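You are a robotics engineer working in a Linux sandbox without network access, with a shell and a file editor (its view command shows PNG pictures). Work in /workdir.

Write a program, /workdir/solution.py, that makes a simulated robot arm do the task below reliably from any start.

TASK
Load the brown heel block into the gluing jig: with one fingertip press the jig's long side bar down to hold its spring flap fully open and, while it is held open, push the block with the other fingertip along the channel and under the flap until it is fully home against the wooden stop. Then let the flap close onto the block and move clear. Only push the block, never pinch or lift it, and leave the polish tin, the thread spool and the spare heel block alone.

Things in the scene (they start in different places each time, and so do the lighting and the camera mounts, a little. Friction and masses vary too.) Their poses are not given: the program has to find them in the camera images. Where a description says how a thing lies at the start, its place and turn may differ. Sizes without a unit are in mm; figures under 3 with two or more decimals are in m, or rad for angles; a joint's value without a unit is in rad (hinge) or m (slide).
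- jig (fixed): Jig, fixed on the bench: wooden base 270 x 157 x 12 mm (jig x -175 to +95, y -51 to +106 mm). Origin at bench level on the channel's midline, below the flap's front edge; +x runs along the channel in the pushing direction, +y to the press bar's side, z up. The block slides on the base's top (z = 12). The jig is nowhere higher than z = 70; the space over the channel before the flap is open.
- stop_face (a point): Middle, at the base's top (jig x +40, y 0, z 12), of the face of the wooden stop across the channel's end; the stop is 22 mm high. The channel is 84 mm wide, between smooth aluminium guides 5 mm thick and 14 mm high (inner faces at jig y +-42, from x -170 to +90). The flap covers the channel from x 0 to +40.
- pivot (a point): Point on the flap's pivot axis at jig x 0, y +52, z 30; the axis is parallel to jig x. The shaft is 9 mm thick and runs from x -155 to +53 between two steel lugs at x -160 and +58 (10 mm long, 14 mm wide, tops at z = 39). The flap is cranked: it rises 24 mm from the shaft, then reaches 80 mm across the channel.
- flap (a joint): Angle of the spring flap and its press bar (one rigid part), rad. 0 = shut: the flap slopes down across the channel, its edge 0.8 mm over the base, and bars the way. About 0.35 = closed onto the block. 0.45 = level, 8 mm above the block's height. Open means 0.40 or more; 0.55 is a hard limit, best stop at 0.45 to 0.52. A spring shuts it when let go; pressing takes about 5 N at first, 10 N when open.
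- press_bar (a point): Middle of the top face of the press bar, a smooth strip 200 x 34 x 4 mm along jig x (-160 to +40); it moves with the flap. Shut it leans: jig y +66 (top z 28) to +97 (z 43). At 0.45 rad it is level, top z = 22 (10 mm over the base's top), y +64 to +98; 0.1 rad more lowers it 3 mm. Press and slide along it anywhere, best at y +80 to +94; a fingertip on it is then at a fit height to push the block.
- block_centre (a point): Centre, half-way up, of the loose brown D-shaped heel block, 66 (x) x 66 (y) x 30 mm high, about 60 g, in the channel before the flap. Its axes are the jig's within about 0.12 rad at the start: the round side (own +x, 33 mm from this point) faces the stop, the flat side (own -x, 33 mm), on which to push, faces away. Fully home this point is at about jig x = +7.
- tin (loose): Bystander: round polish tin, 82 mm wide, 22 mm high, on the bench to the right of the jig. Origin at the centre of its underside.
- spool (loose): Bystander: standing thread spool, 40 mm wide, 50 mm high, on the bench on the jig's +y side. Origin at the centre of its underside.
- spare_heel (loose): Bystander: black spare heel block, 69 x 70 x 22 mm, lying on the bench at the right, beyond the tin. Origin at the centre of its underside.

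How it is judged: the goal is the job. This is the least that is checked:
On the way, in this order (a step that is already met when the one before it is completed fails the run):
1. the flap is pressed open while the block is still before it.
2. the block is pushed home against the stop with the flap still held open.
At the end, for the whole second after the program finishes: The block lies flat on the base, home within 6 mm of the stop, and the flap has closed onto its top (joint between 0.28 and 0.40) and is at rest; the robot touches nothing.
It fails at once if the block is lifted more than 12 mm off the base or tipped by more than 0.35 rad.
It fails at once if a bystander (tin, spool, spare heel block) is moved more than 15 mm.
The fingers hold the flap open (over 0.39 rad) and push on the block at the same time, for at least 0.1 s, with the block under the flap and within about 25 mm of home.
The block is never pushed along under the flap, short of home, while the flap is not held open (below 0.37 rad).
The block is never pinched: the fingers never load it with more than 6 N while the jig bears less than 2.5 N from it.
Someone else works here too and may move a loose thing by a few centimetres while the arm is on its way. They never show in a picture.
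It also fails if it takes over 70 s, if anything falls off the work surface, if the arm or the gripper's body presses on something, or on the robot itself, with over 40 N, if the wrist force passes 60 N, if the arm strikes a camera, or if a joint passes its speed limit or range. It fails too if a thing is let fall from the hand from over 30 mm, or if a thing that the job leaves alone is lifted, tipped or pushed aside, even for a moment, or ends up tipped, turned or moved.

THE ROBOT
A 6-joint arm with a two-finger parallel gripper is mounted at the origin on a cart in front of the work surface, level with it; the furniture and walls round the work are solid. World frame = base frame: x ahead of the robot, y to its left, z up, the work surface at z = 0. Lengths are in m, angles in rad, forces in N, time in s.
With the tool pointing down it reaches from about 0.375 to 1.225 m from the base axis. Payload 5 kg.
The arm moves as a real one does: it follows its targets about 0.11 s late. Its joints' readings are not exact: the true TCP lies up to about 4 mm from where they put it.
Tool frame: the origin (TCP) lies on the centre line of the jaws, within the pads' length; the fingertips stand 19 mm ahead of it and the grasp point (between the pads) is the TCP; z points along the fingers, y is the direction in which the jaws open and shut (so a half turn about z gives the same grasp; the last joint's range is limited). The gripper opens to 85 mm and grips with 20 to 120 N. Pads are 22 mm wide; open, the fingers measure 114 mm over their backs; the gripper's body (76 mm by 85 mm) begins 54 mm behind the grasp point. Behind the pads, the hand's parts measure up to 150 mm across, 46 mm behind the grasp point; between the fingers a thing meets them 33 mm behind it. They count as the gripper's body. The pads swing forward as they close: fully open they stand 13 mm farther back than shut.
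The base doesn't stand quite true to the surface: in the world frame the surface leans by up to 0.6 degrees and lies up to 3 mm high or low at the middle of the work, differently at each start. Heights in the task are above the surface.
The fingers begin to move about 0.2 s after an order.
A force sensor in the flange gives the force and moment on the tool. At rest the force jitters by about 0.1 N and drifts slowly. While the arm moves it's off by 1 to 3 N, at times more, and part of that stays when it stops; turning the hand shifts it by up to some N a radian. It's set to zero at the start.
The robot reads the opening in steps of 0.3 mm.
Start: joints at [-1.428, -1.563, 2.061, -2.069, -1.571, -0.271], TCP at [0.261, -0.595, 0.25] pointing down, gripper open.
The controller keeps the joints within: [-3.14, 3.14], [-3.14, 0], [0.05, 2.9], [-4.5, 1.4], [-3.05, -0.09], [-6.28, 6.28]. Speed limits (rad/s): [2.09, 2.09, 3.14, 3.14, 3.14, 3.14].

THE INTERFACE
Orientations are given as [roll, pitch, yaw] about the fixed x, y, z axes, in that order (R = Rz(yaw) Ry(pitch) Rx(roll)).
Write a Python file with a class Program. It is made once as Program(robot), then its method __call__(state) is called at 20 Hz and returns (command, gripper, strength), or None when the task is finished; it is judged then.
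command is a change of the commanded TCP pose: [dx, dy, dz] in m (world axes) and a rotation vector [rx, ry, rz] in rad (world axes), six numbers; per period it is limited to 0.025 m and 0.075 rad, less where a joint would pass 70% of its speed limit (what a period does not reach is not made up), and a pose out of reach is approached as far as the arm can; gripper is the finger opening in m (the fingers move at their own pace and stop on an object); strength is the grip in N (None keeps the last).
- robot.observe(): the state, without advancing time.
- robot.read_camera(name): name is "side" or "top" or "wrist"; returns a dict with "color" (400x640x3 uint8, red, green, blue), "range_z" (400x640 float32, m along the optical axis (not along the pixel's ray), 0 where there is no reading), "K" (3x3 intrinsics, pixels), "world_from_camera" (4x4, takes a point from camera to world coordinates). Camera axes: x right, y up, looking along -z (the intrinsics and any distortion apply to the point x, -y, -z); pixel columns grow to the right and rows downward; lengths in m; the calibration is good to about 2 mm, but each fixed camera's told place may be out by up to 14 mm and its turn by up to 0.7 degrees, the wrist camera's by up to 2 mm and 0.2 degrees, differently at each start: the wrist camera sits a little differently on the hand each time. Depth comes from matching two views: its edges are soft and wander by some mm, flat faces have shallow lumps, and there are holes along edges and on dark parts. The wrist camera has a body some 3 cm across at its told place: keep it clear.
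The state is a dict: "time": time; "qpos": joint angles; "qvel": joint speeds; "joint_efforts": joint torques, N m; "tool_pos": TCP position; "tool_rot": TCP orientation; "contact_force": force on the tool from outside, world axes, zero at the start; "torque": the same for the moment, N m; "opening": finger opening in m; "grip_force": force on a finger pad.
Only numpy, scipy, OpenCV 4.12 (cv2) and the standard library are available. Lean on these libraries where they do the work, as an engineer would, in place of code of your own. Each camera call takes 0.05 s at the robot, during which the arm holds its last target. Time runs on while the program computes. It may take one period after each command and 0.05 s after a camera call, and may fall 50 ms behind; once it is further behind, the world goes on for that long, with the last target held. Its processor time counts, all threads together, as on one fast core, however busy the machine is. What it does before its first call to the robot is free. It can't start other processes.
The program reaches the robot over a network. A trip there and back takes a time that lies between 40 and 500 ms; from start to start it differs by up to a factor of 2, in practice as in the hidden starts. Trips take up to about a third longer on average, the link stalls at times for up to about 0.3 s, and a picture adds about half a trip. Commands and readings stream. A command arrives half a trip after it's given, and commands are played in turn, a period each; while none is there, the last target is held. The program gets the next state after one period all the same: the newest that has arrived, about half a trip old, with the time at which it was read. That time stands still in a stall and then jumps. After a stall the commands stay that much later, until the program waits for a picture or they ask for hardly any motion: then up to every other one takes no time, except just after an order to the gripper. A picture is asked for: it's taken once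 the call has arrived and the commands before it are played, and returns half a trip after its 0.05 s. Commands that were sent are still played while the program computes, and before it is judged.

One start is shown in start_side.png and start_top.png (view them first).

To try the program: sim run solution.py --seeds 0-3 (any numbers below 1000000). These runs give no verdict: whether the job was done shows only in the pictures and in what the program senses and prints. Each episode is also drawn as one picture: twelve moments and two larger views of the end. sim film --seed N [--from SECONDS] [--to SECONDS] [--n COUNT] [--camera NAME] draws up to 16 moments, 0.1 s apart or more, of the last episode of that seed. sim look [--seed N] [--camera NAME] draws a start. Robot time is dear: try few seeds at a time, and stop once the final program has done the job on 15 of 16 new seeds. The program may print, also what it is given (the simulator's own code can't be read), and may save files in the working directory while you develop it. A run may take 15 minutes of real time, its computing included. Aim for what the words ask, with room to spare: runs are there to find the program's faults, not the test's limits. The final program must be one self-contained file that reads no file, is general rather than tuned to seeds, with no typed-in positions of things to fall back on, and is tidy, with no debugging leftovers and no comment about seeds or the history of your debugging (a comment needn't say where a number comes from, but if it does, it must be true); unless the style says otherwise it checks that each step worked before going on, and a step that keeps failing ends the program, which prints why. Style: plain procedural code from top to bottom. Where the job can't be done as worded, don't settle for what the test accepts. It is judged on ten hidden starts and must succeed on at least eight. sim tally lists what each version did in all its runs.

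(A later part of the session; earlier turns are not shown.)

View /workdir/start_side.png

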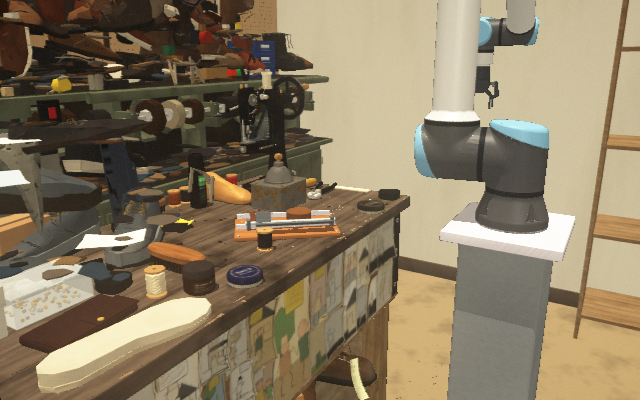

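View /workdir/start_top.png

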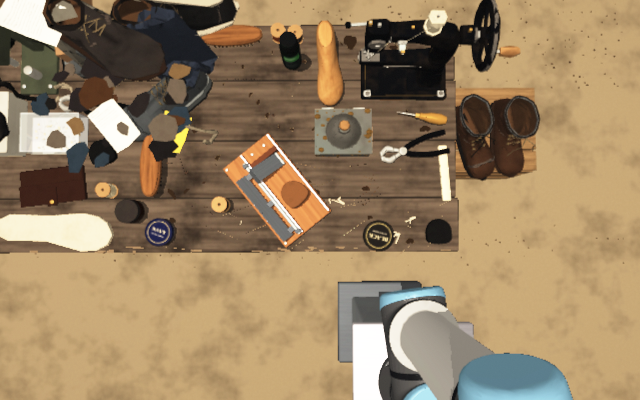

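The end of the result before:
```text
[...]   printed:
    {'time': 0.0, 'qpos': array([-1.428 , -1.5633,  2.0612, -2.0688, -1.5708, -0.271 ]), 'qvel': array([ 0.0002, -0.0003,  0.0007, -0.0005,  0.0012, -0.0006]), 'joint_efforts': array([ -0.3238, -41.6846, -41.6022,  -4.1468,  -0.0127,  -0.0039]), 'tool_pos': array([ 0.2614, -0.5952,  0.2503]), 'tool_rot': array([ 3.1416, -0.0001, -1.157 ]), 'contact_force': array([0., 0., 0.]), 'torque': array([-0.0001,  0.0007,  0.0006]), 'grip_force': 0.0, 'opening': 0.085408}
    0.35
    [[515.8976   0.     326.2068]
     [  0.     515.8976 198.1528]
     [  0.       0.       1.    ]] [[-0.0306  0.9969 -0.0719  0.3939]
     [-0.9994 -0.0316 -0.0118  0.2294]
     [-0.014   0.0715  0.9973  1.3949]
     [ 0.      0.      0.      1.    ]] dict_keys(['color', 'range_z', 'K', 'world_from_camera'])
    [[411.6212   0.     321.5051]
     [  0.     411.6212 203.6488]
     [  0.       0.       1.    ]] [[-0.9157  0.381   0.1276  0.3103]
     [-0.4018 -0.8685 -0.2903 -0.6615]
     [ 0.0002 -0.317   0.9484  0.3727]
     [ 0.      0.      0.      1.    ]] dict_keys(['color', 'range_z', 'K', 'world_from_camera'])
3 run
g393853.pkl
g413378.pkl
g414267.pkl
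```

```bash
cd /workdir; cat > dev/v.py <<'E'
import numpy as np,pickle,cv2,glob
from scipy.spatial.transform import Rotation as Ro
np.set_printoptions(precision=4,suppress=True,linewidth=150)
def cloud(c):
    z=c['range_z'];K=c['K'];v,u=np.indices(z.shape)
    p=np.stack([(u-K[0,2])/K[0,0]*z,-(v-K[1,2])/K[1,1]*z,-z],-1)
    T=c['world_from_camera'];return p@T[:3,:3].T+T[:3,3],z>0
def hv(h,ok,lo,hi):
    im=cv2.applyColorMap(np.clip((h-lo)/(hi-lo)*255,0,255).astype(np.uint8),cv2.COLORMAP_TURBO);im[~ok]=0;return im
E
cat > dev/a.py <<'E'
from v import *
o=[]
for f in sorted(glob.glob('../data/g*')):
    d=pickle.load(open(f,'rb'));P,ok=cloud(d['top'])
    o.append(np.hstack([d['top']['color'][...,::-1],hv(P[...,2],ok,-.03,.1)]))
    print(P[190,280],P[240,285],P[135,265],P[20,250],P[245,450],P[245,10])
    R=Ro.from_euler('xyz',d['st']['tool_rot']).as_matrix();T=d['wrist']['world_from_camera']
    print(R.T@(T[:3,3]-d['st']['tool_pos']),R.T@T[:3,:3])
    W,ok=cloud(d['wrist']);L=(W-d['st']['tool_pos'])@R
    for px in [(290,240),(290,495),(300,238),(345,215),(345,550)]: print(px,L[px],ok[px])
    print(d['side']['world_from_camera'][:3,3])
o.append(np.hstack([d['wrist']['color'][...,::-1],hv(d['wrist']['range_z'],ok,.05,.3)]))
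cv2.imwrite('../m.png',np.vstack(o))
E
cd dev; python3 a.py
```

View /workdir/m.png

```text
[0.518  0.3678 0.0285] [0.3849 0.359  0.016 ] [0.6696 0.4059 0.0173] [ 1.3926  0.5819 -0.9092] [ 0.3581 -0.0809  0.0072] [0.3939 0.2294 1.3949]
[ 0.0805 -0.0182 -0.1223] [[-0.0003  0.9484  0.3171]
 [ 1.      0.0004 -0.0001]
 [-0.0002  0.3171 -0.9484]]
(290, 240) [ 0.0084 -0.0458  0.0009] True
(290, 495) [ 0.0805 -0.0182 -0.1223] False
(300, 238) [ 0.0085 -0.0453 -0.0056] True
(345, 215) [ 0.0084 -0.0472 -0.0282] True
(345, 550) [ 0.0089  0.0436 -0.0289] True
[-0.1995  1.4364  0.443 ]
[0.5277 0.3773 0.0258] [0.3969 0.3657 0.0039] [0.6779 0.4202 0.0029] [0.4134 0.2505 1.3715] [ 0.3824 -0.0705  0.0004] [0.386  1.0903 0.0103]
[ 0.0805 -0.0182 -0.1223] [[-0.0003  0.9484  0.3171]
 [ 1.      0.0004 -0.0001]
 [-0.0002  0.3171 -0.9484]]
(290, 240) [ 0.0084 -0.0458  0.0009] True
(290, 495) [ 0.0805 -0.0182 -0.1223] False
(300, 238) [ 0.0088 -0.0451 -0.006 ] True
(345, 215) [ 0.0084 -0.0472 -0.0282] True
(345, 550) [ 0.0805 -0.0182 -0.1223] False
[-0.2237  1.4331  0.4253]
[0.4875 0.3695 0.0068] [ 0.3558  0.3595 -0.0067] [ 0.6358  0.4085 -0.0092] [0.4143 0.2512 1.3584] [ 0.3312 -0.0886 -0.0605] [0.3573 1.0733 0.0121]
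[ 0.0805 -0.0182 -0.1223] [[-0.0003  0.9484  0.3171]
 [ 1.      0.0004 -0.0001]
 [-0.0002  0.3171 -0.9484]]
(290, 240) [ 0.009  -0.0456 -0.0003] True
(290, 495) [0.0084 0.0407 0.0007] True
(300, 238) [ 0.0099 -0.0447 -0.0079] True
(345, 215) [ 0.0093 -0.0468 -0.0293] True
(345, 550) [ 0.0098  0.0429 -0.03  ] True
[-0.2023  1.4398  0.4449]
```

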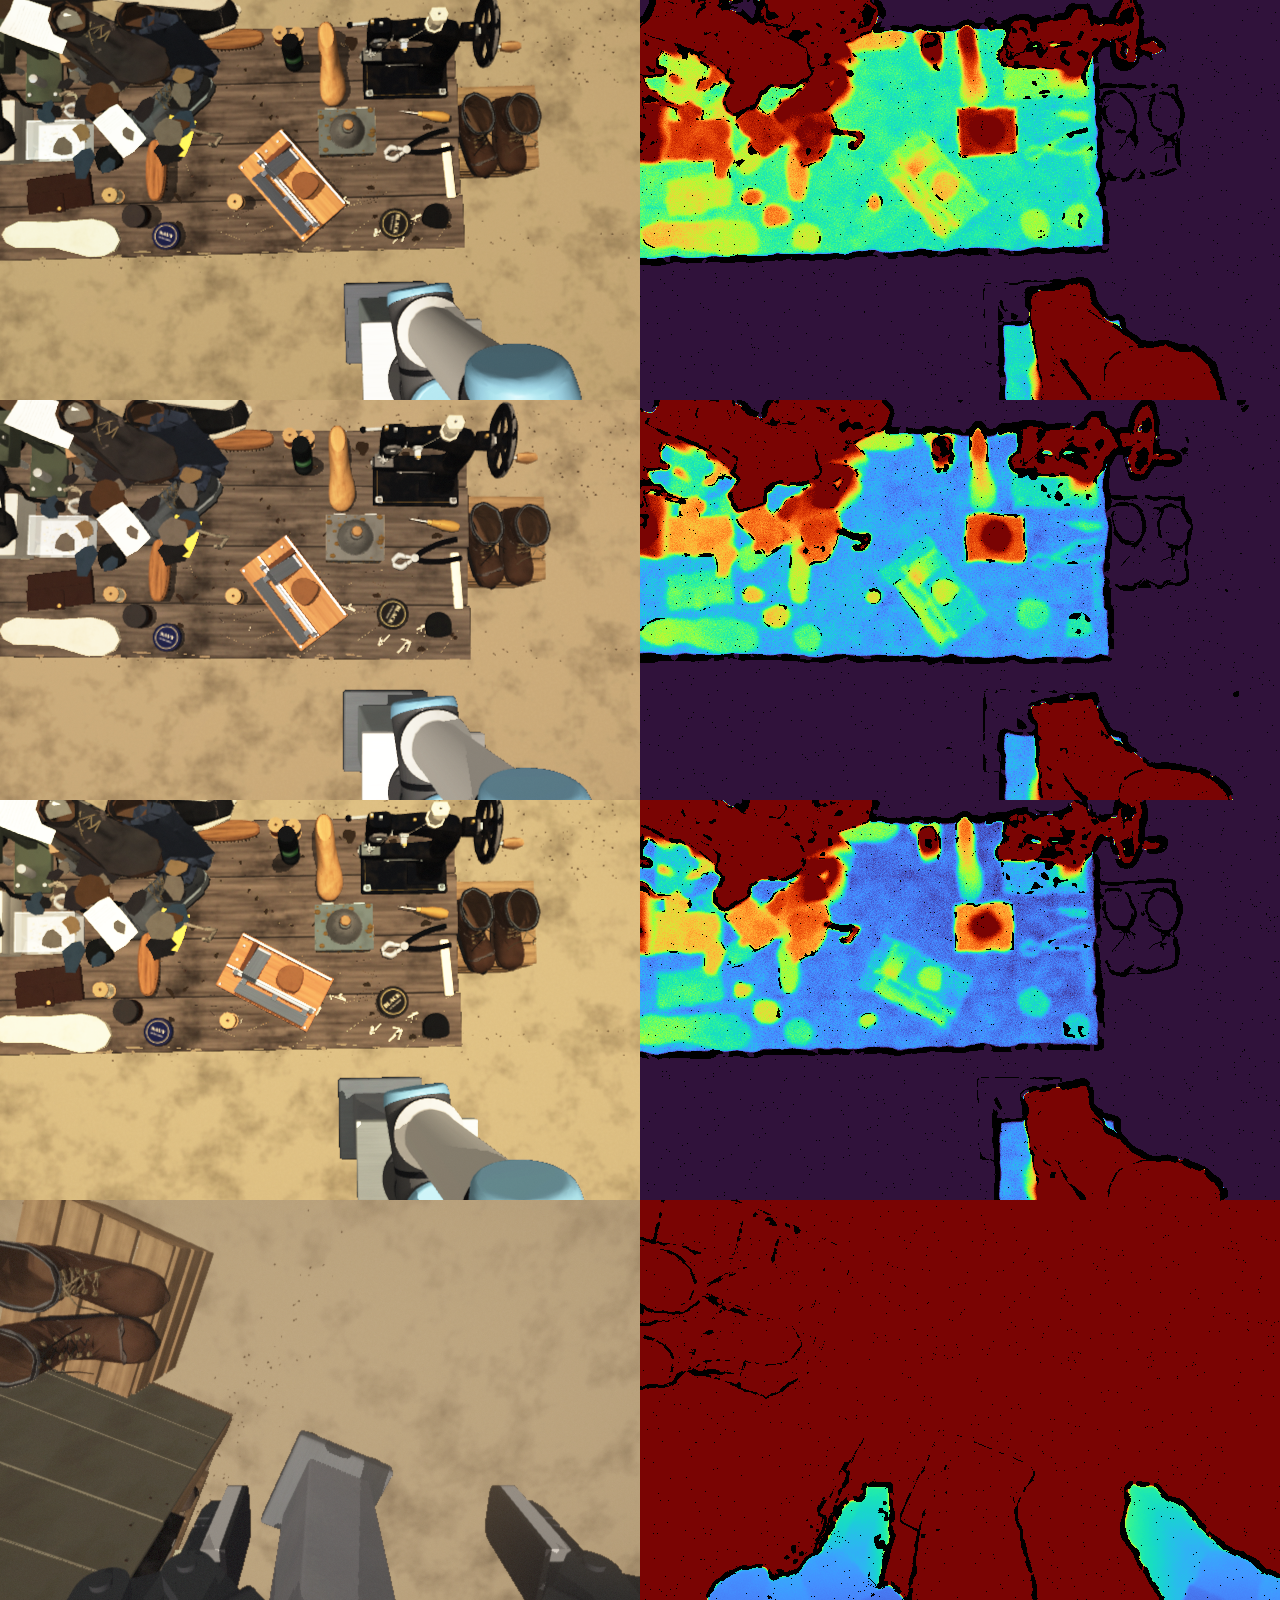

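```bash
cd /workdir/dev; cat > coarse.py <<'E'
from v import *
import time
def fit_plane(pts,tols):
    co=np.array([0,0,np.median(pts[:,2])]);A=np.c_[pts[:,:2],np.ones(len(pts))]
    for t in tols:
        k=np.abs(pts[:,2]-A@co)<t
        co=np.linalg.lstsq(A[k],pts[k,2],rcond=None)[0]
    return co
def jig_h(x,y):
    h=np.zeros_like(x)
    def box(x0,x1,y0,y1,z): 
        k=(x>x0)&(x<x1)&(y>y0)&(y<y1);h[k]=np.maximum(h,z)[k]
    box(-175,95,-51,106,12);box(-170,90,42,47,26);box(-170,90,-47,-42,26);box(40,60,-42,42,34)
    box(-165,63,47,57,34);box(-160,40,66,97,28+(y-66)*.483);box(0,40,-30,42,17+(y+30)*.483)
    return h
def coarse(c):
    P,ok=cloud(c);p=P[ok];p=p[(np.abs(p[:,2])<.3)&(np.hypot(p[:,0],p[:,1])>.25)&(np.hypot(p[:,0],p[:,1])<1.1)]
    n=p[np.abs(p[:,2])<.04][::7];co=fit_plane(n,[.015,.01,.006,.004,.004])
    h=(p[:,2]-p[:,:2]@co[:2]-co[2])*1e3
    lo=p[:,:2].min(0)-.1;cell=.005;ij=((p[:,:2]-lo)/cell).astype(int);sh=ij.max(0)+21
    f=np.ravel_multi_index(ij.T,sh);cnt=np.bincount(f,minlength=sh.prod());H=np.bincount(f,np.clip(h,-10,60),sh.prod())/np.maximum(cnt,1)
    H=H.reshape(sh).astype(np.float32)
    g=np.arange(-38,39)*5.;gx,gy=np.meshgrid(g,g,indexing='ij');res=[]
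    for yaw in np.radians(np.arange(0,360,5)):
        x=np.cos(yaw)*gx+np.sin(yaw)*gy-40;y=-np.sin(yaw)*gx+np.cos(yaw)*gy+27
        m=((x>-195)&(x<115)&(y>-71)&(y<126)&~((x>-150)&(x<0)&(abs(y)<42))).astype(np.float32)
        t=cv2.GaussianBlur(jig_h(x,y).astype(np.float32),(0,0),1)
        s=cv2.matchTemplate(H,t,cv2.TM_SQDIFF,mask=m)/m.sum()
        i=np.unravel_index(s.argmin(),s.shape);res.append((np.sqrt(s[i]),yaw,*(lo+(np.array(i)+38.5)*cell)))
    return co,np.array(res)
if __name__=='__main__':
  for f in sorted(glob.glob('../data/g*')):
    d=pickle.load(open(f,'rb'));t=time.process_time();co,r=coarse(d['top']);print(time.process_time()-t,co,r[r[:,0].argmin()],r[:,0].round(1))
    P,ok=cloud(d['top']);p=P[ok];rr=np.hypot(p[:,0],p[:,1]);print([(a,p[(rr>.35)&(rr<a)&(p[:,1]<.5)][:,2].max().round(3)) for a in (.6,.7,.75,.8,.85)])
E
python3 coarse.py
```

```text
0.42046792099999997 [0.0038 0.0099 0.0105] [4.3332 0.6981 0.5312 0.3355] [13.3 12.9 12.2 11.5 10.6  9.4  7.6  5.3  4.3  6.3  8.4  9.7 10.5 11.6 12.9 13.6 14.  14.1 13.3 14.1 14.6 15.  14.7 14.3 14.2 14.1 14.6 14.9 15.4
 15.  14.7 14.7 14.7 14.6 14.8 14.6 13.6 13.1 12.5 11.9 11.3 10.6 10.3  9.9  9.8 10.  10.4 11.  11.7 12.  12.1 12.3 12.7 13.  12.2 12.1 12.3 12.7
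 12.7 12.7 12.8 13.3 13.5 13.6 14.2 14.5 14.6 14.7 14.7 14.8 14.9 14.3]
[(0.6, np.float64(0.063)), (0.7, np.float64(0.176)), (0.75, np.float64(0.176)), (0.8, np.float64(0.381)), (0.85, np.float64(0.413))]
0.3110743199999999 [-0.0056  0.0064 -0.0009] [4.4949 0.6109 0.5232 0.3412] [13.3 12.9 12.3 11.6 10.7  9.2  7.   4.5  5.   7.4  9.5 10.8 11.6 12.6 12.7 12.8 13.4 14.2 13.2 14.6 14.7 14.6 14.4 14.  13.9 13.8 14.4 15.  14.8
 14.9 15.  15.2 15.3 15.4 15.2 14.2 13.2 12.6 12.  11.6 11.2 10.7 10.6 10.2 10.4 11.  12.2 12.2 12.1 12.3 12.6 13.1 13.3 13.4 13.  13.  12.9 13.4
 13.5 13.6 13.6 13.8 14.1 14.4 14.5 14.6 14.7 14.7 14.8 15.  15.1 14.3]
[(0.6, np.float64(0.122)), (0.7, np.float64(0.164)), (0.75, np.float64(0.164)), (0.8, np.float64(0.363)), (0.85, np.float64(0.399))]
0.30177354599999995 [-0.0121  0.0073 -0.0051] [4.2913 1.0472 0.5092 0.3803] [14.2 15.  14.7 14.4 14.  13.5 13.  12.3 11.5 10.2  8.8  6.6  4.3  5.1  7.6  9.5 11.2 13.3 13.4 13.7 13.2 13.4 14.  14.  14.  13.9 14.4 14.9 15.8
 15.9 15.7 15.6 15.5 15.5 15.4 15.3 14.5 14.8 14.5 14.2 13.8 13.2 12.8 12.4 11.9 11.5 11.  10.5  9.9 10.  10.6 11.2 12.  12.5 12.4 12.8 12.5 12.8
 12.9 13.  13.  13.1 13.5 13.9 14.5 14.3 14.  13.9 14.  14.2 14.5 14.8]
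[(0.6, np.float64(0.039)), (0.7, np.float64(0.151)), (0.75, np.float64(0.304)), (0.8, np.float64(0.383)), (0.85, np.float64(0.387))]
```

```bash
cd /workdir/dev; (sed -e '/^from v import/d' -e '/^if __name__/,$d' coarse.py | cat v.py - ; cat <<'E'
class Program:
    def __init__(s,r): s.r=r; s.g=s.run(); s.op=.085
    def __call__(s,st):
        s.st=st; c=next(s.g,None)
        return None if c is None else (c,s.op,None)
    def hold(s,n):
        for i in range(n): yield np.zeros(6)
    def move(s,p,yaw,T,arc=False):
        n=int(T*20);p0=s.p.copy();y0=s.yaw
        a0,a1=np.arctan2(p0[1],p0[0]),np.arctan2(p[1],p[0]);r0,r1=np.hypot(*p0[:2]),np.hypot(*p[:2])
        for i in range(1,n+1):
            u=.5-.5*np.cos(np.pi*i/n);q=p0+(p-p0)*u;y=y0+(yaw-y0)*u
            if arc: a=a0+(a1-a0)*u;q[:2]=(r0+(r1-r0)*u)*np.array([np.cos(a),np.sin(a)])
            c=np.r_[q-s.p,0,0,y-s.yaw];s.p=q;s.yaw=y;yield c
    def snap(s):
        yield from s.hold(10);c=s.r.read_camera('wrist');yield from s.hold(1);c['st']=s.st;s.log.append(c)
        print(s.st['time'],s.st['tool_pos']-s.p,s.st['tool_rot'],s.yaw,s.st['opening'],s.st['contact_force'])
    def run(s):
        s.log=[];s.p=s.st['tool_pos'].copy();s.yaw=s.st['tool_rot'][2]
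        co,r=coarse(s.r.read_camera('top'));_,yaw,x,y=r[r[:,0].argmin()]
        R=Ro.from_euler('z',yaw).as_matrix();o=np.array([x,y,0])-R@[-.04,.027,0]
        yield from s.move(o+R@[-.03,.02,.25],yaw,4.5,True);yield from s.snap()
        yield from s.move(o+R@[-.05,.03,.17],yaw,1,);yield from s.snap()
        yield from s.move(o+R@[-.11,.04,.10],yaw,1,);yield from s.snap()
        for op in(.078,.07):
            s.op=op;yield from s.hold(6);yield from s.snap()
        pickle.dump((o,yaw,s.log),open('/workdir/data/h%d.pkl'%int(x*1e5),'wb'))
E
) > ex.py; cd ..; sim run dev/ex.py --seeds 1-2; ls data
```

```text
seed 1: ran (12.32 s, 0.33 s of it while the program computed)
  peaks (forces smoothed over 0.04 s; joint_speed as a share of its limit): {'wrist_N': 0.6, 'joint_speed': 0.3}
  printed:
    5.625 [-0.  0.  0.] [ 3.1416 -0.0001  1.0472] 1.0471975511965974 0.084864 [-1.7068 12.5769  0.2429]
    7.3083 [0. 0. 0.] [ 3.1416 -0.0001  1.0472] 1.0471975511965976 0.084864 [-1.7904 13.1524  0.9129]
    8.9917 [-0.  0. -0.] [ 3.1416 -0.0001  1.0472] 1.0471975511965976 0.084864 [-2.0332 13.2675  0.2484]
    9.975 [-0. -0. -0.] [ 3.1416 -0.0001  1.0472] 1.0471975511965976 0.078064 [-2.1069 13.2684  0.3475]
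    10.9583 [ 0. -0. -0.] [ 3.1416 -0.0001  1.0472] 1.0471975511965976 0.069904 [-1.8529 13.4545  0.495 ]
seed 2: ran (12.27 s, 0.29 s of it while the program computed)
  peaks (forces smoothed over 0.04 s; joint_speed as a share of its limit): {'wrist_N': 0.62, 'joint_speed': 0.28}
  printed:
    5.5667 [-0.  0.  0.] [ 3.1416 -0.0001  0.6981] 0.6981317007977319 0.084864 [-1.2431  3.0511 -0.235 ]
    7.25 [-0.  0. -0.] [ 3.1416 -0.0001  0.6981] 0.6981317007977318 0.084864 [-1.7159  3.5696 -0.1963]
    8.9333 [-0. -0. -0.] [ 3.1416 -0.0001  0.6981] 0.6981317007977318 0.084864 [-0.9124  3.6499  0.3278]
    9.9333 [ 0. -0.  0.] [ 3.1416 -0.0001  0.6981] 0.6981317007977318 0.078064 [-1.2046  3.4611  0.146 ]
    10.9167 [-0. -0.  0.] [ 3.1416 -0.0001  0.6981] 0.6981317007977318 0.069904 [-1.3776  3.3651  0.4056]
seed 1 drawn, picture: /workdir/pics/film_5_1.png
seed 2 drawn, picture: /workdir/pics/film_5_2.png
2 run
g393853.pkl
g413378.pkl
g414267.pkl
h50924.pkl
h53122.pkl
```

```bash
cd /workdir/dev; cat > b.py <<'E'
from v import *
for n,f in enumerate(sorted(glob.glob('../data/h*'))):
    o,yaw,log=pickle.load(open(f,'rb'));out=[]
    for c in log[:4]:
        P,ok=cloud(c);out.append(np.hstack([c['color'][...,::-1],hv(P[...,2],ok,-.01,.06)]))
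    cv2.imwrite(f'../m{n}.png',np.vstack(out))
E
python3 b.py
```

View /workdir/m0.png

View /workdir/m1.png

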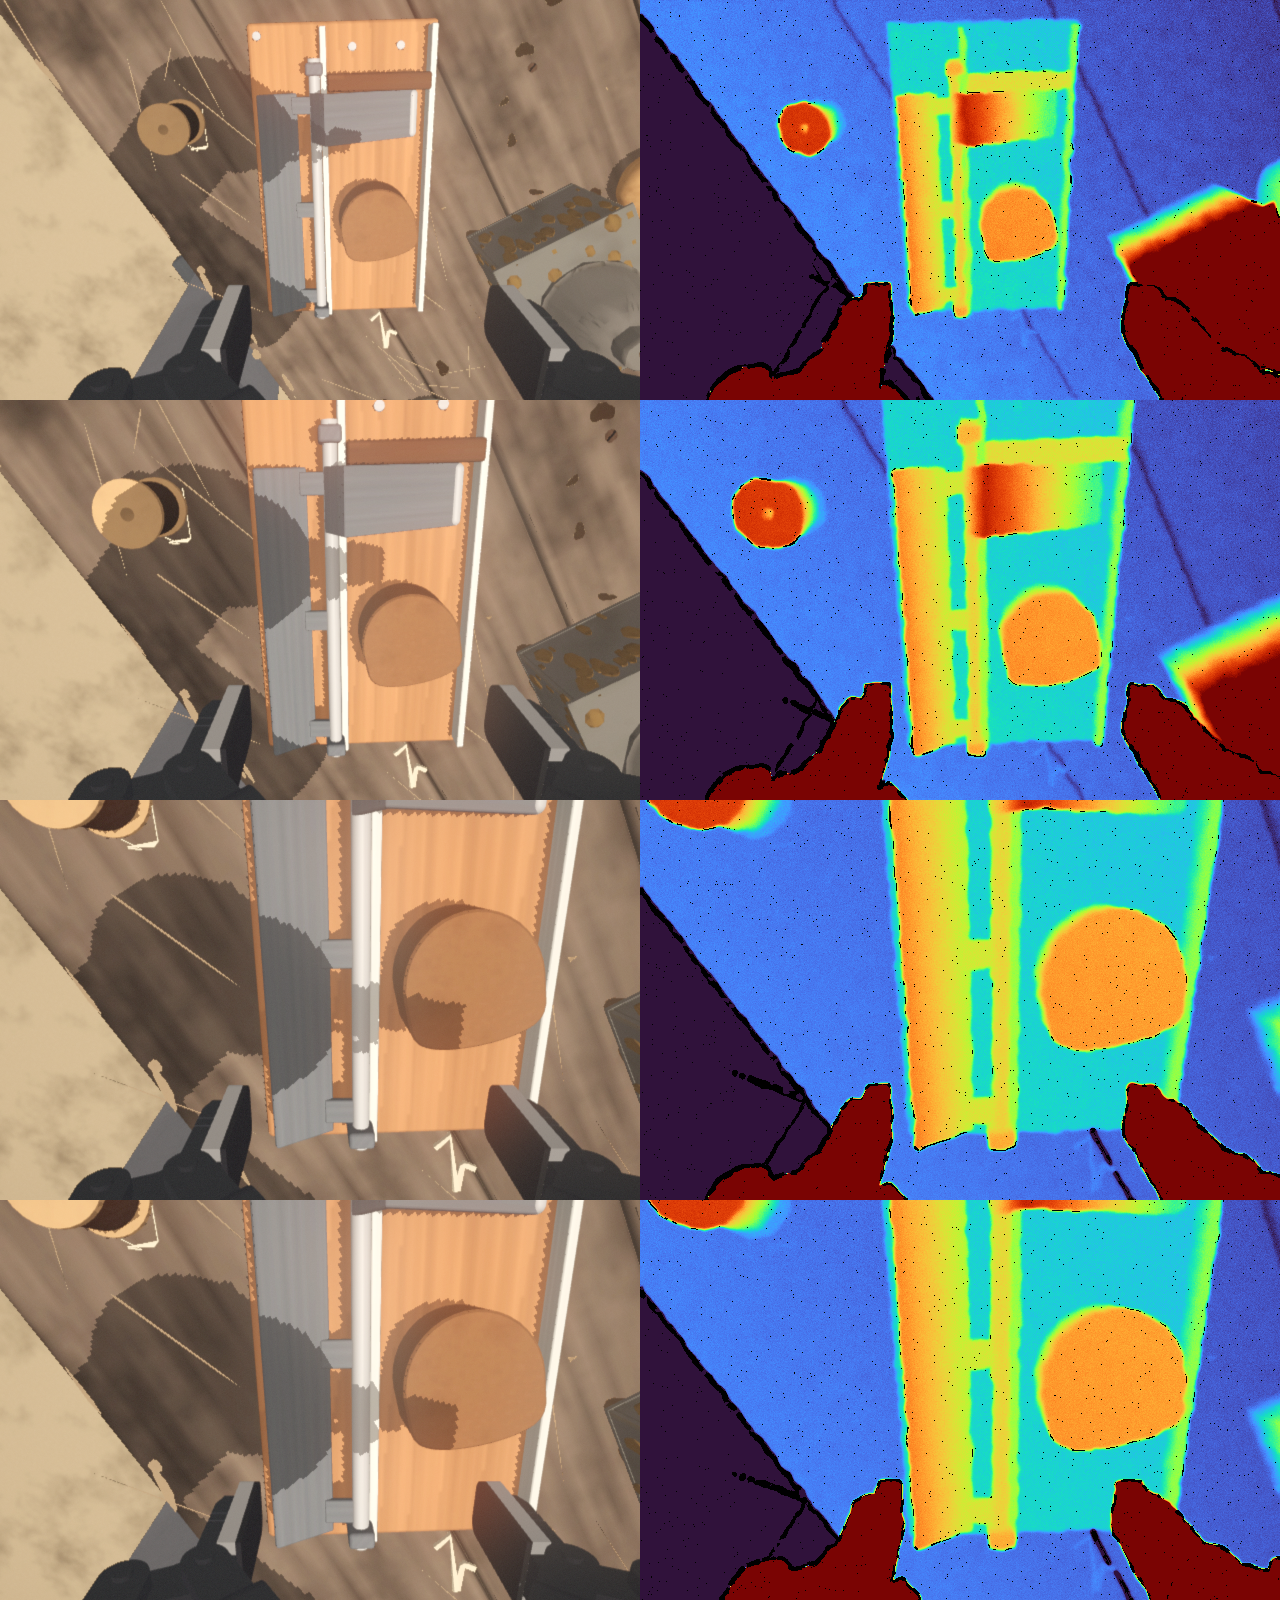

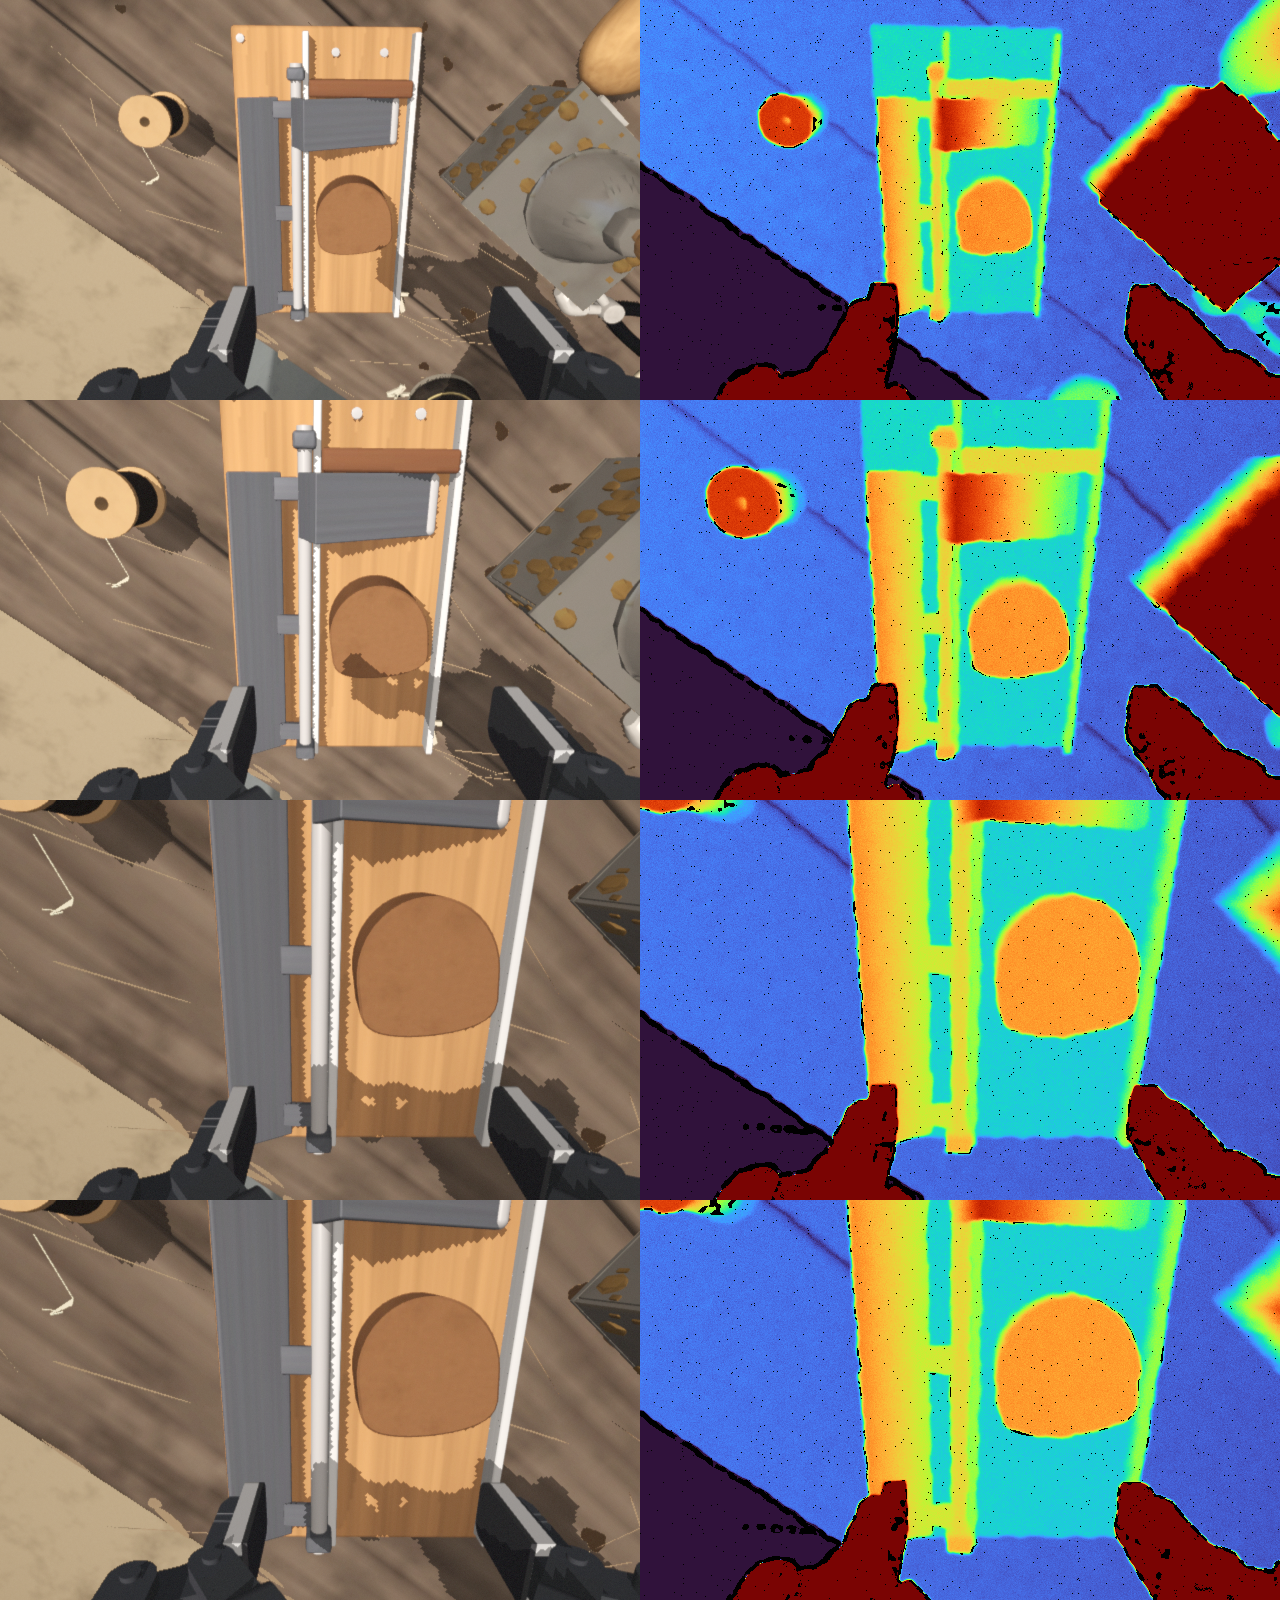

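```bash
cd /workdir; cat > solution.py <<'E'
"""Load the heel block into the gluing jig.

The open hand comes down astride the jig's shaft: one fingertip presses the side bar, the
other lands behind the block. Sliding along the channel then pushes the block home with
the flap held open. Lengths are in m, angles in rad, forces in N; poses are 4x4 matrices.
"""
import cv2
import numpy as np
from scipy import ndimage
from scipy.optimize import least_squares
from scipy.spatial.transform import Rotation

MM = 0.001
PERIOD = 0.05
TRIES = 3

# The jig in its own frame. Boxes are (x0, x1, y0, y1, z0, z1).
FIXED_BOXES = MM * np.array([
    (-175, 95, -51, 106, -30, 12),     # base, continued down into the bench
    (-170, 90, 42, 47, 0, 26),         # guides
    (-170, 90, -47, -42, 0, 26),
    (40, 52, -42, 42, 0, 34),          # stop
    (-165, -155, 45, 59, 0, 39),       # lugs
    (53, 63, 45, 59, 0, 39),
    (-155, 53, 48, 56, 26, 34.5)])     # shaft
MOVING_BOXES = MM * np.array([         # as they lie with the flap level
    (-160, 40, 64, 98, 18, 22),        # press bar
    (0, 40, -28, 54, 50, 54),          # flap
    (0, 40, 50, 54, 30, 54)])          # its crank
JIG_MIDDLE = MM * np.array([-40, 27.5, 0])
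PIVOT = MM * np.array([0, 52, 30])
FLAP_LEVEL = 0.45
FLAP_AIM = 0.485
BAR_TOP = 22 * MM                      # with the flap level
BAR_START = -160 * MM
PRESS_Y = 86 * MM
STOP_X = 40 * MM
BLOCK_TOP = 42 * MM
BLOCK_LENGTH = 66 * MM

# The hand.
MAX_OPENING = 85 * MM
PAD_HALF_WIDTH = 11 * MM
PAD_THICKNESS = 7 * MM
HAND_DOWN = np.diag([1.0, -1.0, -1.0])  # tool axes in the jig frame; the camera is then ahead


class Failure(Exception):
    """A step did not work; the text says why."""


# ---------------------------------------------------------------- geometry

def make_pose(rotation, position):
    pose = np.eye(4)
    pose[:3, :3], pose[:3, 3] = rotation, position
    return pose


def transform(pose, points):
    return points @ pose[:3, :3].T + pose[:3, 3]


def tool_pose(state):
    return make_pose(Rotation.from_euler("xyz", state["tool_rot"]).as_matrix(), state["tool_pos"])


def tip_reach(opening):
    """How far the fingertips stand ahead of the TCP; the pads swing on 57 mm links."""
    return np.sqrt((57 * MM) ** 2 - (opening / 2 - 5 * MM) ** 2) - 37.5 * MM


def hand_pose(jig, tips, opening):
    """The tool pose that puts the point midway between the fingertips at `tips` (jig frame)."""
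    return jig @ make_pose(HAND_DOWN, np.add(tips, [0, 0, tip_reach(opening)]))


def distance_to_boxes(points, boxes):
    """Signed distance from each point to the nearest box."""
    outside = np.maximum(boxes[:, 0::2] - points[:, None], points[:, None] - boxes[:, 1::2])
    distance = np.linalg.norm(np.maximum(outside, 0), axis=2) + np.minimum(outside.max(axis=2), 0)
    return distance.min(axis=1)


def distance_to_jig(points, flap):
    """Signed distance from points (jig frame) to the jig and the bench under it."""
    levelled = Rotation.from_euler("x", flap - FLAP_LEVEL).apply(points - PIVOT) + PIVOT
    return np.minimum.reduce([points[:, 2], distance_to_boxes(points, FIXED_BOXES),
                              distance_to_boxes(levelled, MOVING_BOXES)])


# ---------------------------------------------------------------- perception

def point_image(picture):
    """The world point of every pixel, and the mask of those with a reading."""
    depth, k = picture["range_z"], picture["K"]
    row, column = np.indices(depth.shape)
    points = np.stack([(column - k[0, 2]) / k[0, 0] * depth,
                       (k[1, 2] - row) / k[1, 1] * depth, -depth], axis=-1)
    return transform(picture["world_from_camera"], points), depth > 0


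def search_bench(picture):
    """Rough jig pose: match the jig's relief with the top camera's height map."""
    points, valid = point_image(picture)
    points = points[valid]
    points = points[(np.abs(points[:, 2]) < 0.3) & (np.hypot(*points[:, :2].T) < 1.1)]
    low = points[np.abs(points[:, 2]) < 0.04][::7]
    design = np.c_[low[:, :2], np.ones(len(low))]
    bench = np.array([0, 0, np.median(low[:, 2])])
    for band in MM * np.array([15, 10, 6, 4, 4]):
        near = np.abs(low[:, 2] - design @ bench) < band
        bench = np.linalg.lstsq(design[near], low[near, 2], rcond=None)[0]
    heights = np.clip(points[:, 2] - points[:, :2] @ bench[:2] - bench[2], -10 * MM, 60 * MM)

    cell, half = 5 * MM, 38
    edges = [np.arange(v.min() - 0.1, v.max() + 0.1, cell) for v in points[:, :2].T]
    total = np.histogram2d(*points[:, :2].T, edges, weights=heights)[0]
    count = np.histogram2d(*points[:, :2].T, edges)[0]
    height_map = (total / np.maximum(count, 1)).astype(np.float32)

    # The shut jig seen from above, with a rim of bench but without the block's part of the channel.
    x, y = np.mgrid[-half:half + 1, -half:half + 1] * cell + JIG_MIDDLE[:2, None, None]
    slope = np.tan(FLAP_LEVEL)
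    tops = [*FIXED_BOXES[:, [0, 1, 2, 3, 5]],
            (BAR_START, STOP_X, 66 * MM, 97 * MM, 28 * MM + slope * (y - 66 * MM)),
            (0, STOP_X, -30 * MM, 42 * MM, 17 * MM + slope * (y + 30 * MM))]
    relief = np.max([z * ((x0 < x) & (x < x1) & (y0 < y) & (y < y1))
                     for x0, x1, y0, y1, z in tops], axis=0)
    relief = cv2.GaussianBlur(relief.astype(np.float32), (0, 0), 1)
    used = (np.abs(x - JIG_MIDDLE[0]) < 155 * MM) & (np.abs(y - JIG_MIDDLE[1]) < 98 * MM)
    used &= ~((-150 * MM < x) & (x < 0) & (np.abs(y) < 42 * MM))

    matches = []
    for degrees in range(0, 360, 5):
        turn = cv2.getRotationMatrix2D((half, half), degrees, 1)
        template = cv2.warpAffine(relief, turn, relief.shape)
        mask = cv2.warpAffine(used.astype(np.float32), turn, relief.shape, flags=cv2.INTER_NEAREST)
        score = cv2.matchTemplate(height_map, template, cv2.TM_SQDIFF, mask=mask) / mask.sum()
        matches.append((score.min(), degrees, *np.unravel_index(score.argmin(), score.shape)))
    error, degrees, i, j = min(matches)
    if error > (8 * MM) ** 2:
        raise Failure("nothing in the top picture looks like the jig")
    middle = np.array([edges[0][i + half], edges[1][j + half]]) + cell / 2
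    rotation = Rotation.from_euler("z", degrees, degrees=True).as_matrix()
    return make_pose(rotation, [*middle, middle @ bench[:2] + bench[2]] - rotation @ JIG_MIDDLE)


def fit_jig(world_points, jig, flap):
    """Refine the jig's pose and the flap's angle from guesses; returns both."""
    points = transform(np.linalg.inv(jig), world_points)
    on_jig = (np.abs(points - JIG_MIDDLE) < MM * np.array([155, 98, 70])).all(axis=1)
    on_block = (np.abs(points[:, 1]) < 40 * MM) & (points[:, 0] < -5 * MM) & (points[:, 2] > 20 * MM)
    points = points[on_jig & ~on_block]
    if len(points) < 3000:
        raise Failure("the wrist camera sees too little of the jig")
    points = points[np.random.default_rng(0).choice(len(points), 3000, replace=False)]

    def correction(p):
        return make_pose(Rotation.from_rotvec(p[3:6]).as_matrix(), p[:3])

    def residuals(p):
        # The last term keeps the guess in any direction that the view leaves undecided.
        return np.r_[distance_to_jig(transform(correction(p), points), p[6]), 0.3 * p[:3]]

    p = np.r_[np.zeros(6), flap]
    for tolerance in (4 * MM, 1 * MM):
        fit = least_squares(residuals, p, loss="cauchy", f_scale=tolerance, ftol=1e-4,
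                            x_scale=[1, 1, 1, 10, 10, 10, 30], max_nfev=15)
        p = fit.x
    if np.mean(np.abs(fit.fun) < 2 * MM) < 0.7:
        raise Failure("the wrist picture does not match the jig")
    return jig @ np.linalg.inv(correction(p)), p[6]


def find_block(world_points, jig):
    """Jig x of the block's flat side and jig y of its middle, from the visible part of its top."""
    x, y, z = transform(np.linalg.inv(jig), world_points).T
    top = (np.abs(z - BLOCK_TOP) < 4 * MM) & (x < -3 * MM)
    x_edges, y_edges = MM * np.arange(-180, 1, 1.0), MM * np.arange(-43, 44, 1.0)
    seen = np.histogram2d(x[top], y[top], [x_edges, y_edges])[0] > 0
    labels, count = ndimage.label(ndimage.binary_opening(ndimage.binary_closing(seen), iterations=2))
    areas = np.bincount(labels.ravel(), minlength=2)[1:]
    if count == 0 or areas.max() < 500:
        raise Failure("no block is seen in the channel")
    i, j = np.nonzero(labels == areas.argmax() + 1)
    middle = j.mean()
    rear = np.median([i[j == column].min() for column in np.unique(j[np.abs(j - middle) < 6])])
    return x_edges[0] + rear * MM, y_edges[0] + (middle + 0.5) * MM
E
cat > dev/c.py <<'E'
import sys;sys.path.insert(0,'..')
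from v import *
from solution import *
import time
for f in sorted(glob.glob('../data/g*')):
    d=pickle.load(open(f,'rb'));t=time.process_time();J=search_bench(d['top']);print(time.process_time()-t,transform(J,JIG_MIDDLE),np.arctan2(J[1,0],J[0,0]))
out=[]
for n,f in enumerate(sorted(glob.glob('../data/h*'))):
    o,yaw,log=pickle.load(open(f,'rb'));J=make_pose(Ro.from_euler('z',yaw).as_matrix(),o);row=[]
    for c in log:
        P,ok=point_image(c);L=transform(np.linalg.inv(tool_pose(c['st'])),P)
        hand=ok&(L[...,2]<.02)&(abs(L[...,0])<.025);ok&=~ndimage.binary_dilation(hand,iterations=8)
        t=time.process_time();J,a=fit_jig(P[ok],J,0.);print('%.2f'%(time.process_time()-t),J[:3,3]*1e3,Ro.from_matrix(J[:3,:3]).as_euler('xyz'),'%.3f'%a,np.array(find_block(P[ok],J))*1e3)
        im=cv2.resize(c['color'][...,::-1],None,fx=1.5,fy=1.5,interpolation=cv2.INTER_CUBIC)
        def pr(p):
            q=transform(np.linalg.inv(c['world_from_camera'])@J,np.array(p));K=c['K']
            return (int(((K[0,2]+K[0,0]*q[0]/-q[2]+.5)*1.5-.5)*16),int(((K[1,2]-K[1,1]*q[1]/-q[2]+.5)*1.5-.5)*16))
        for k,b in enumerate([*FIXED_BOXES,*MOVING_BOXES]):
            cs=np.array([(b[0],b[2],b[5]),(b[1],b[2],b[5]),(b[1],b[3],b[5]),(b[0],b[3],b[5])])
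            if k>=len(FIXED_BOXES): cs=Ro.from_euler('x',.45-a).apply(cs-PIVOT)+PIVOT
            cv2.polylines(im,[np.array([pr(p) for p in cs])],True,(0,255,0),1,cv2.LINE_AA,4)
        r,y=find_block(P[ok],J)
        cv2.polylines(im,[np.array([pr(p) for p in [(r,y-.033,.042),(r,y+.033,.042),(r+.066,y+.033,.042),(r+.066,y-.033,.042)]])],True,(255,0,0),1,cv2.LINE_AA,4)
        row.append(im)
    out.append(np.vstack(row[1:3]))
cv2.imwrite('../m.png',np.hstack(out))
E
cd dev; python3 c.py
```

View /workdir/m.png

```text
0.3464323640000001 [0.5293 0.3355 0.0157] 0.6981317007977318
0.33462743800000005 [ 0.5232  0.3462 -0.0017] 0.6108652381980153
0.32348472400000006 [ 0.5092  0.3853 -0.0085] 1.0471975511965976
0.70 [557.0774 390.059   -1.4784] [0.0159 0.0086 1.0745] 0.024 [-105.       2.184]
0.49 [557.6899 390.0014  -1.8427] [0.0168 0.0085 1.0727] 0.024 [-106.        1.4426]
0.60 [557.2755 388.6866  -2.5036] [0.0157 0.0075 1.0756] 0.008 [-105.        0.9786]
0.52 [556.8766 387.7858  -2.4626] [0.0154 0.0075 1.0747] 0.007 [-104.        0.7512]
0.56 [557.3517 388.2776  -2.4782] [0.0153 0.0079 1.0751] 0.011 [-105.        1.0832]
0.98 [564.6629 337.7858  -0.6226] [ 0.0098 -0.0003  0.6885] 0.024 [-93.       2.9727]
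0.55 [565.0254 337.2425  -0.9718] [ 0.0086 -0.0008  0.685 ] 0.024 [-94.       3.2769]
0.59 [564.9473 336.4405  -1.6294] [ 0.0084 -0.0019  0.683 ] 0.015 [-94.       2.7913]
0.52 [564.9739 336.4821  -1.5825] [ 0.0097 -0.0022  0.6846] 0.019 [-94.       2.9412]
0.65 [565.7316 337.2485  -1.5736] [ 0.0089 -0.0024  0.6839] 0.014 [-95.       2.8536]
```

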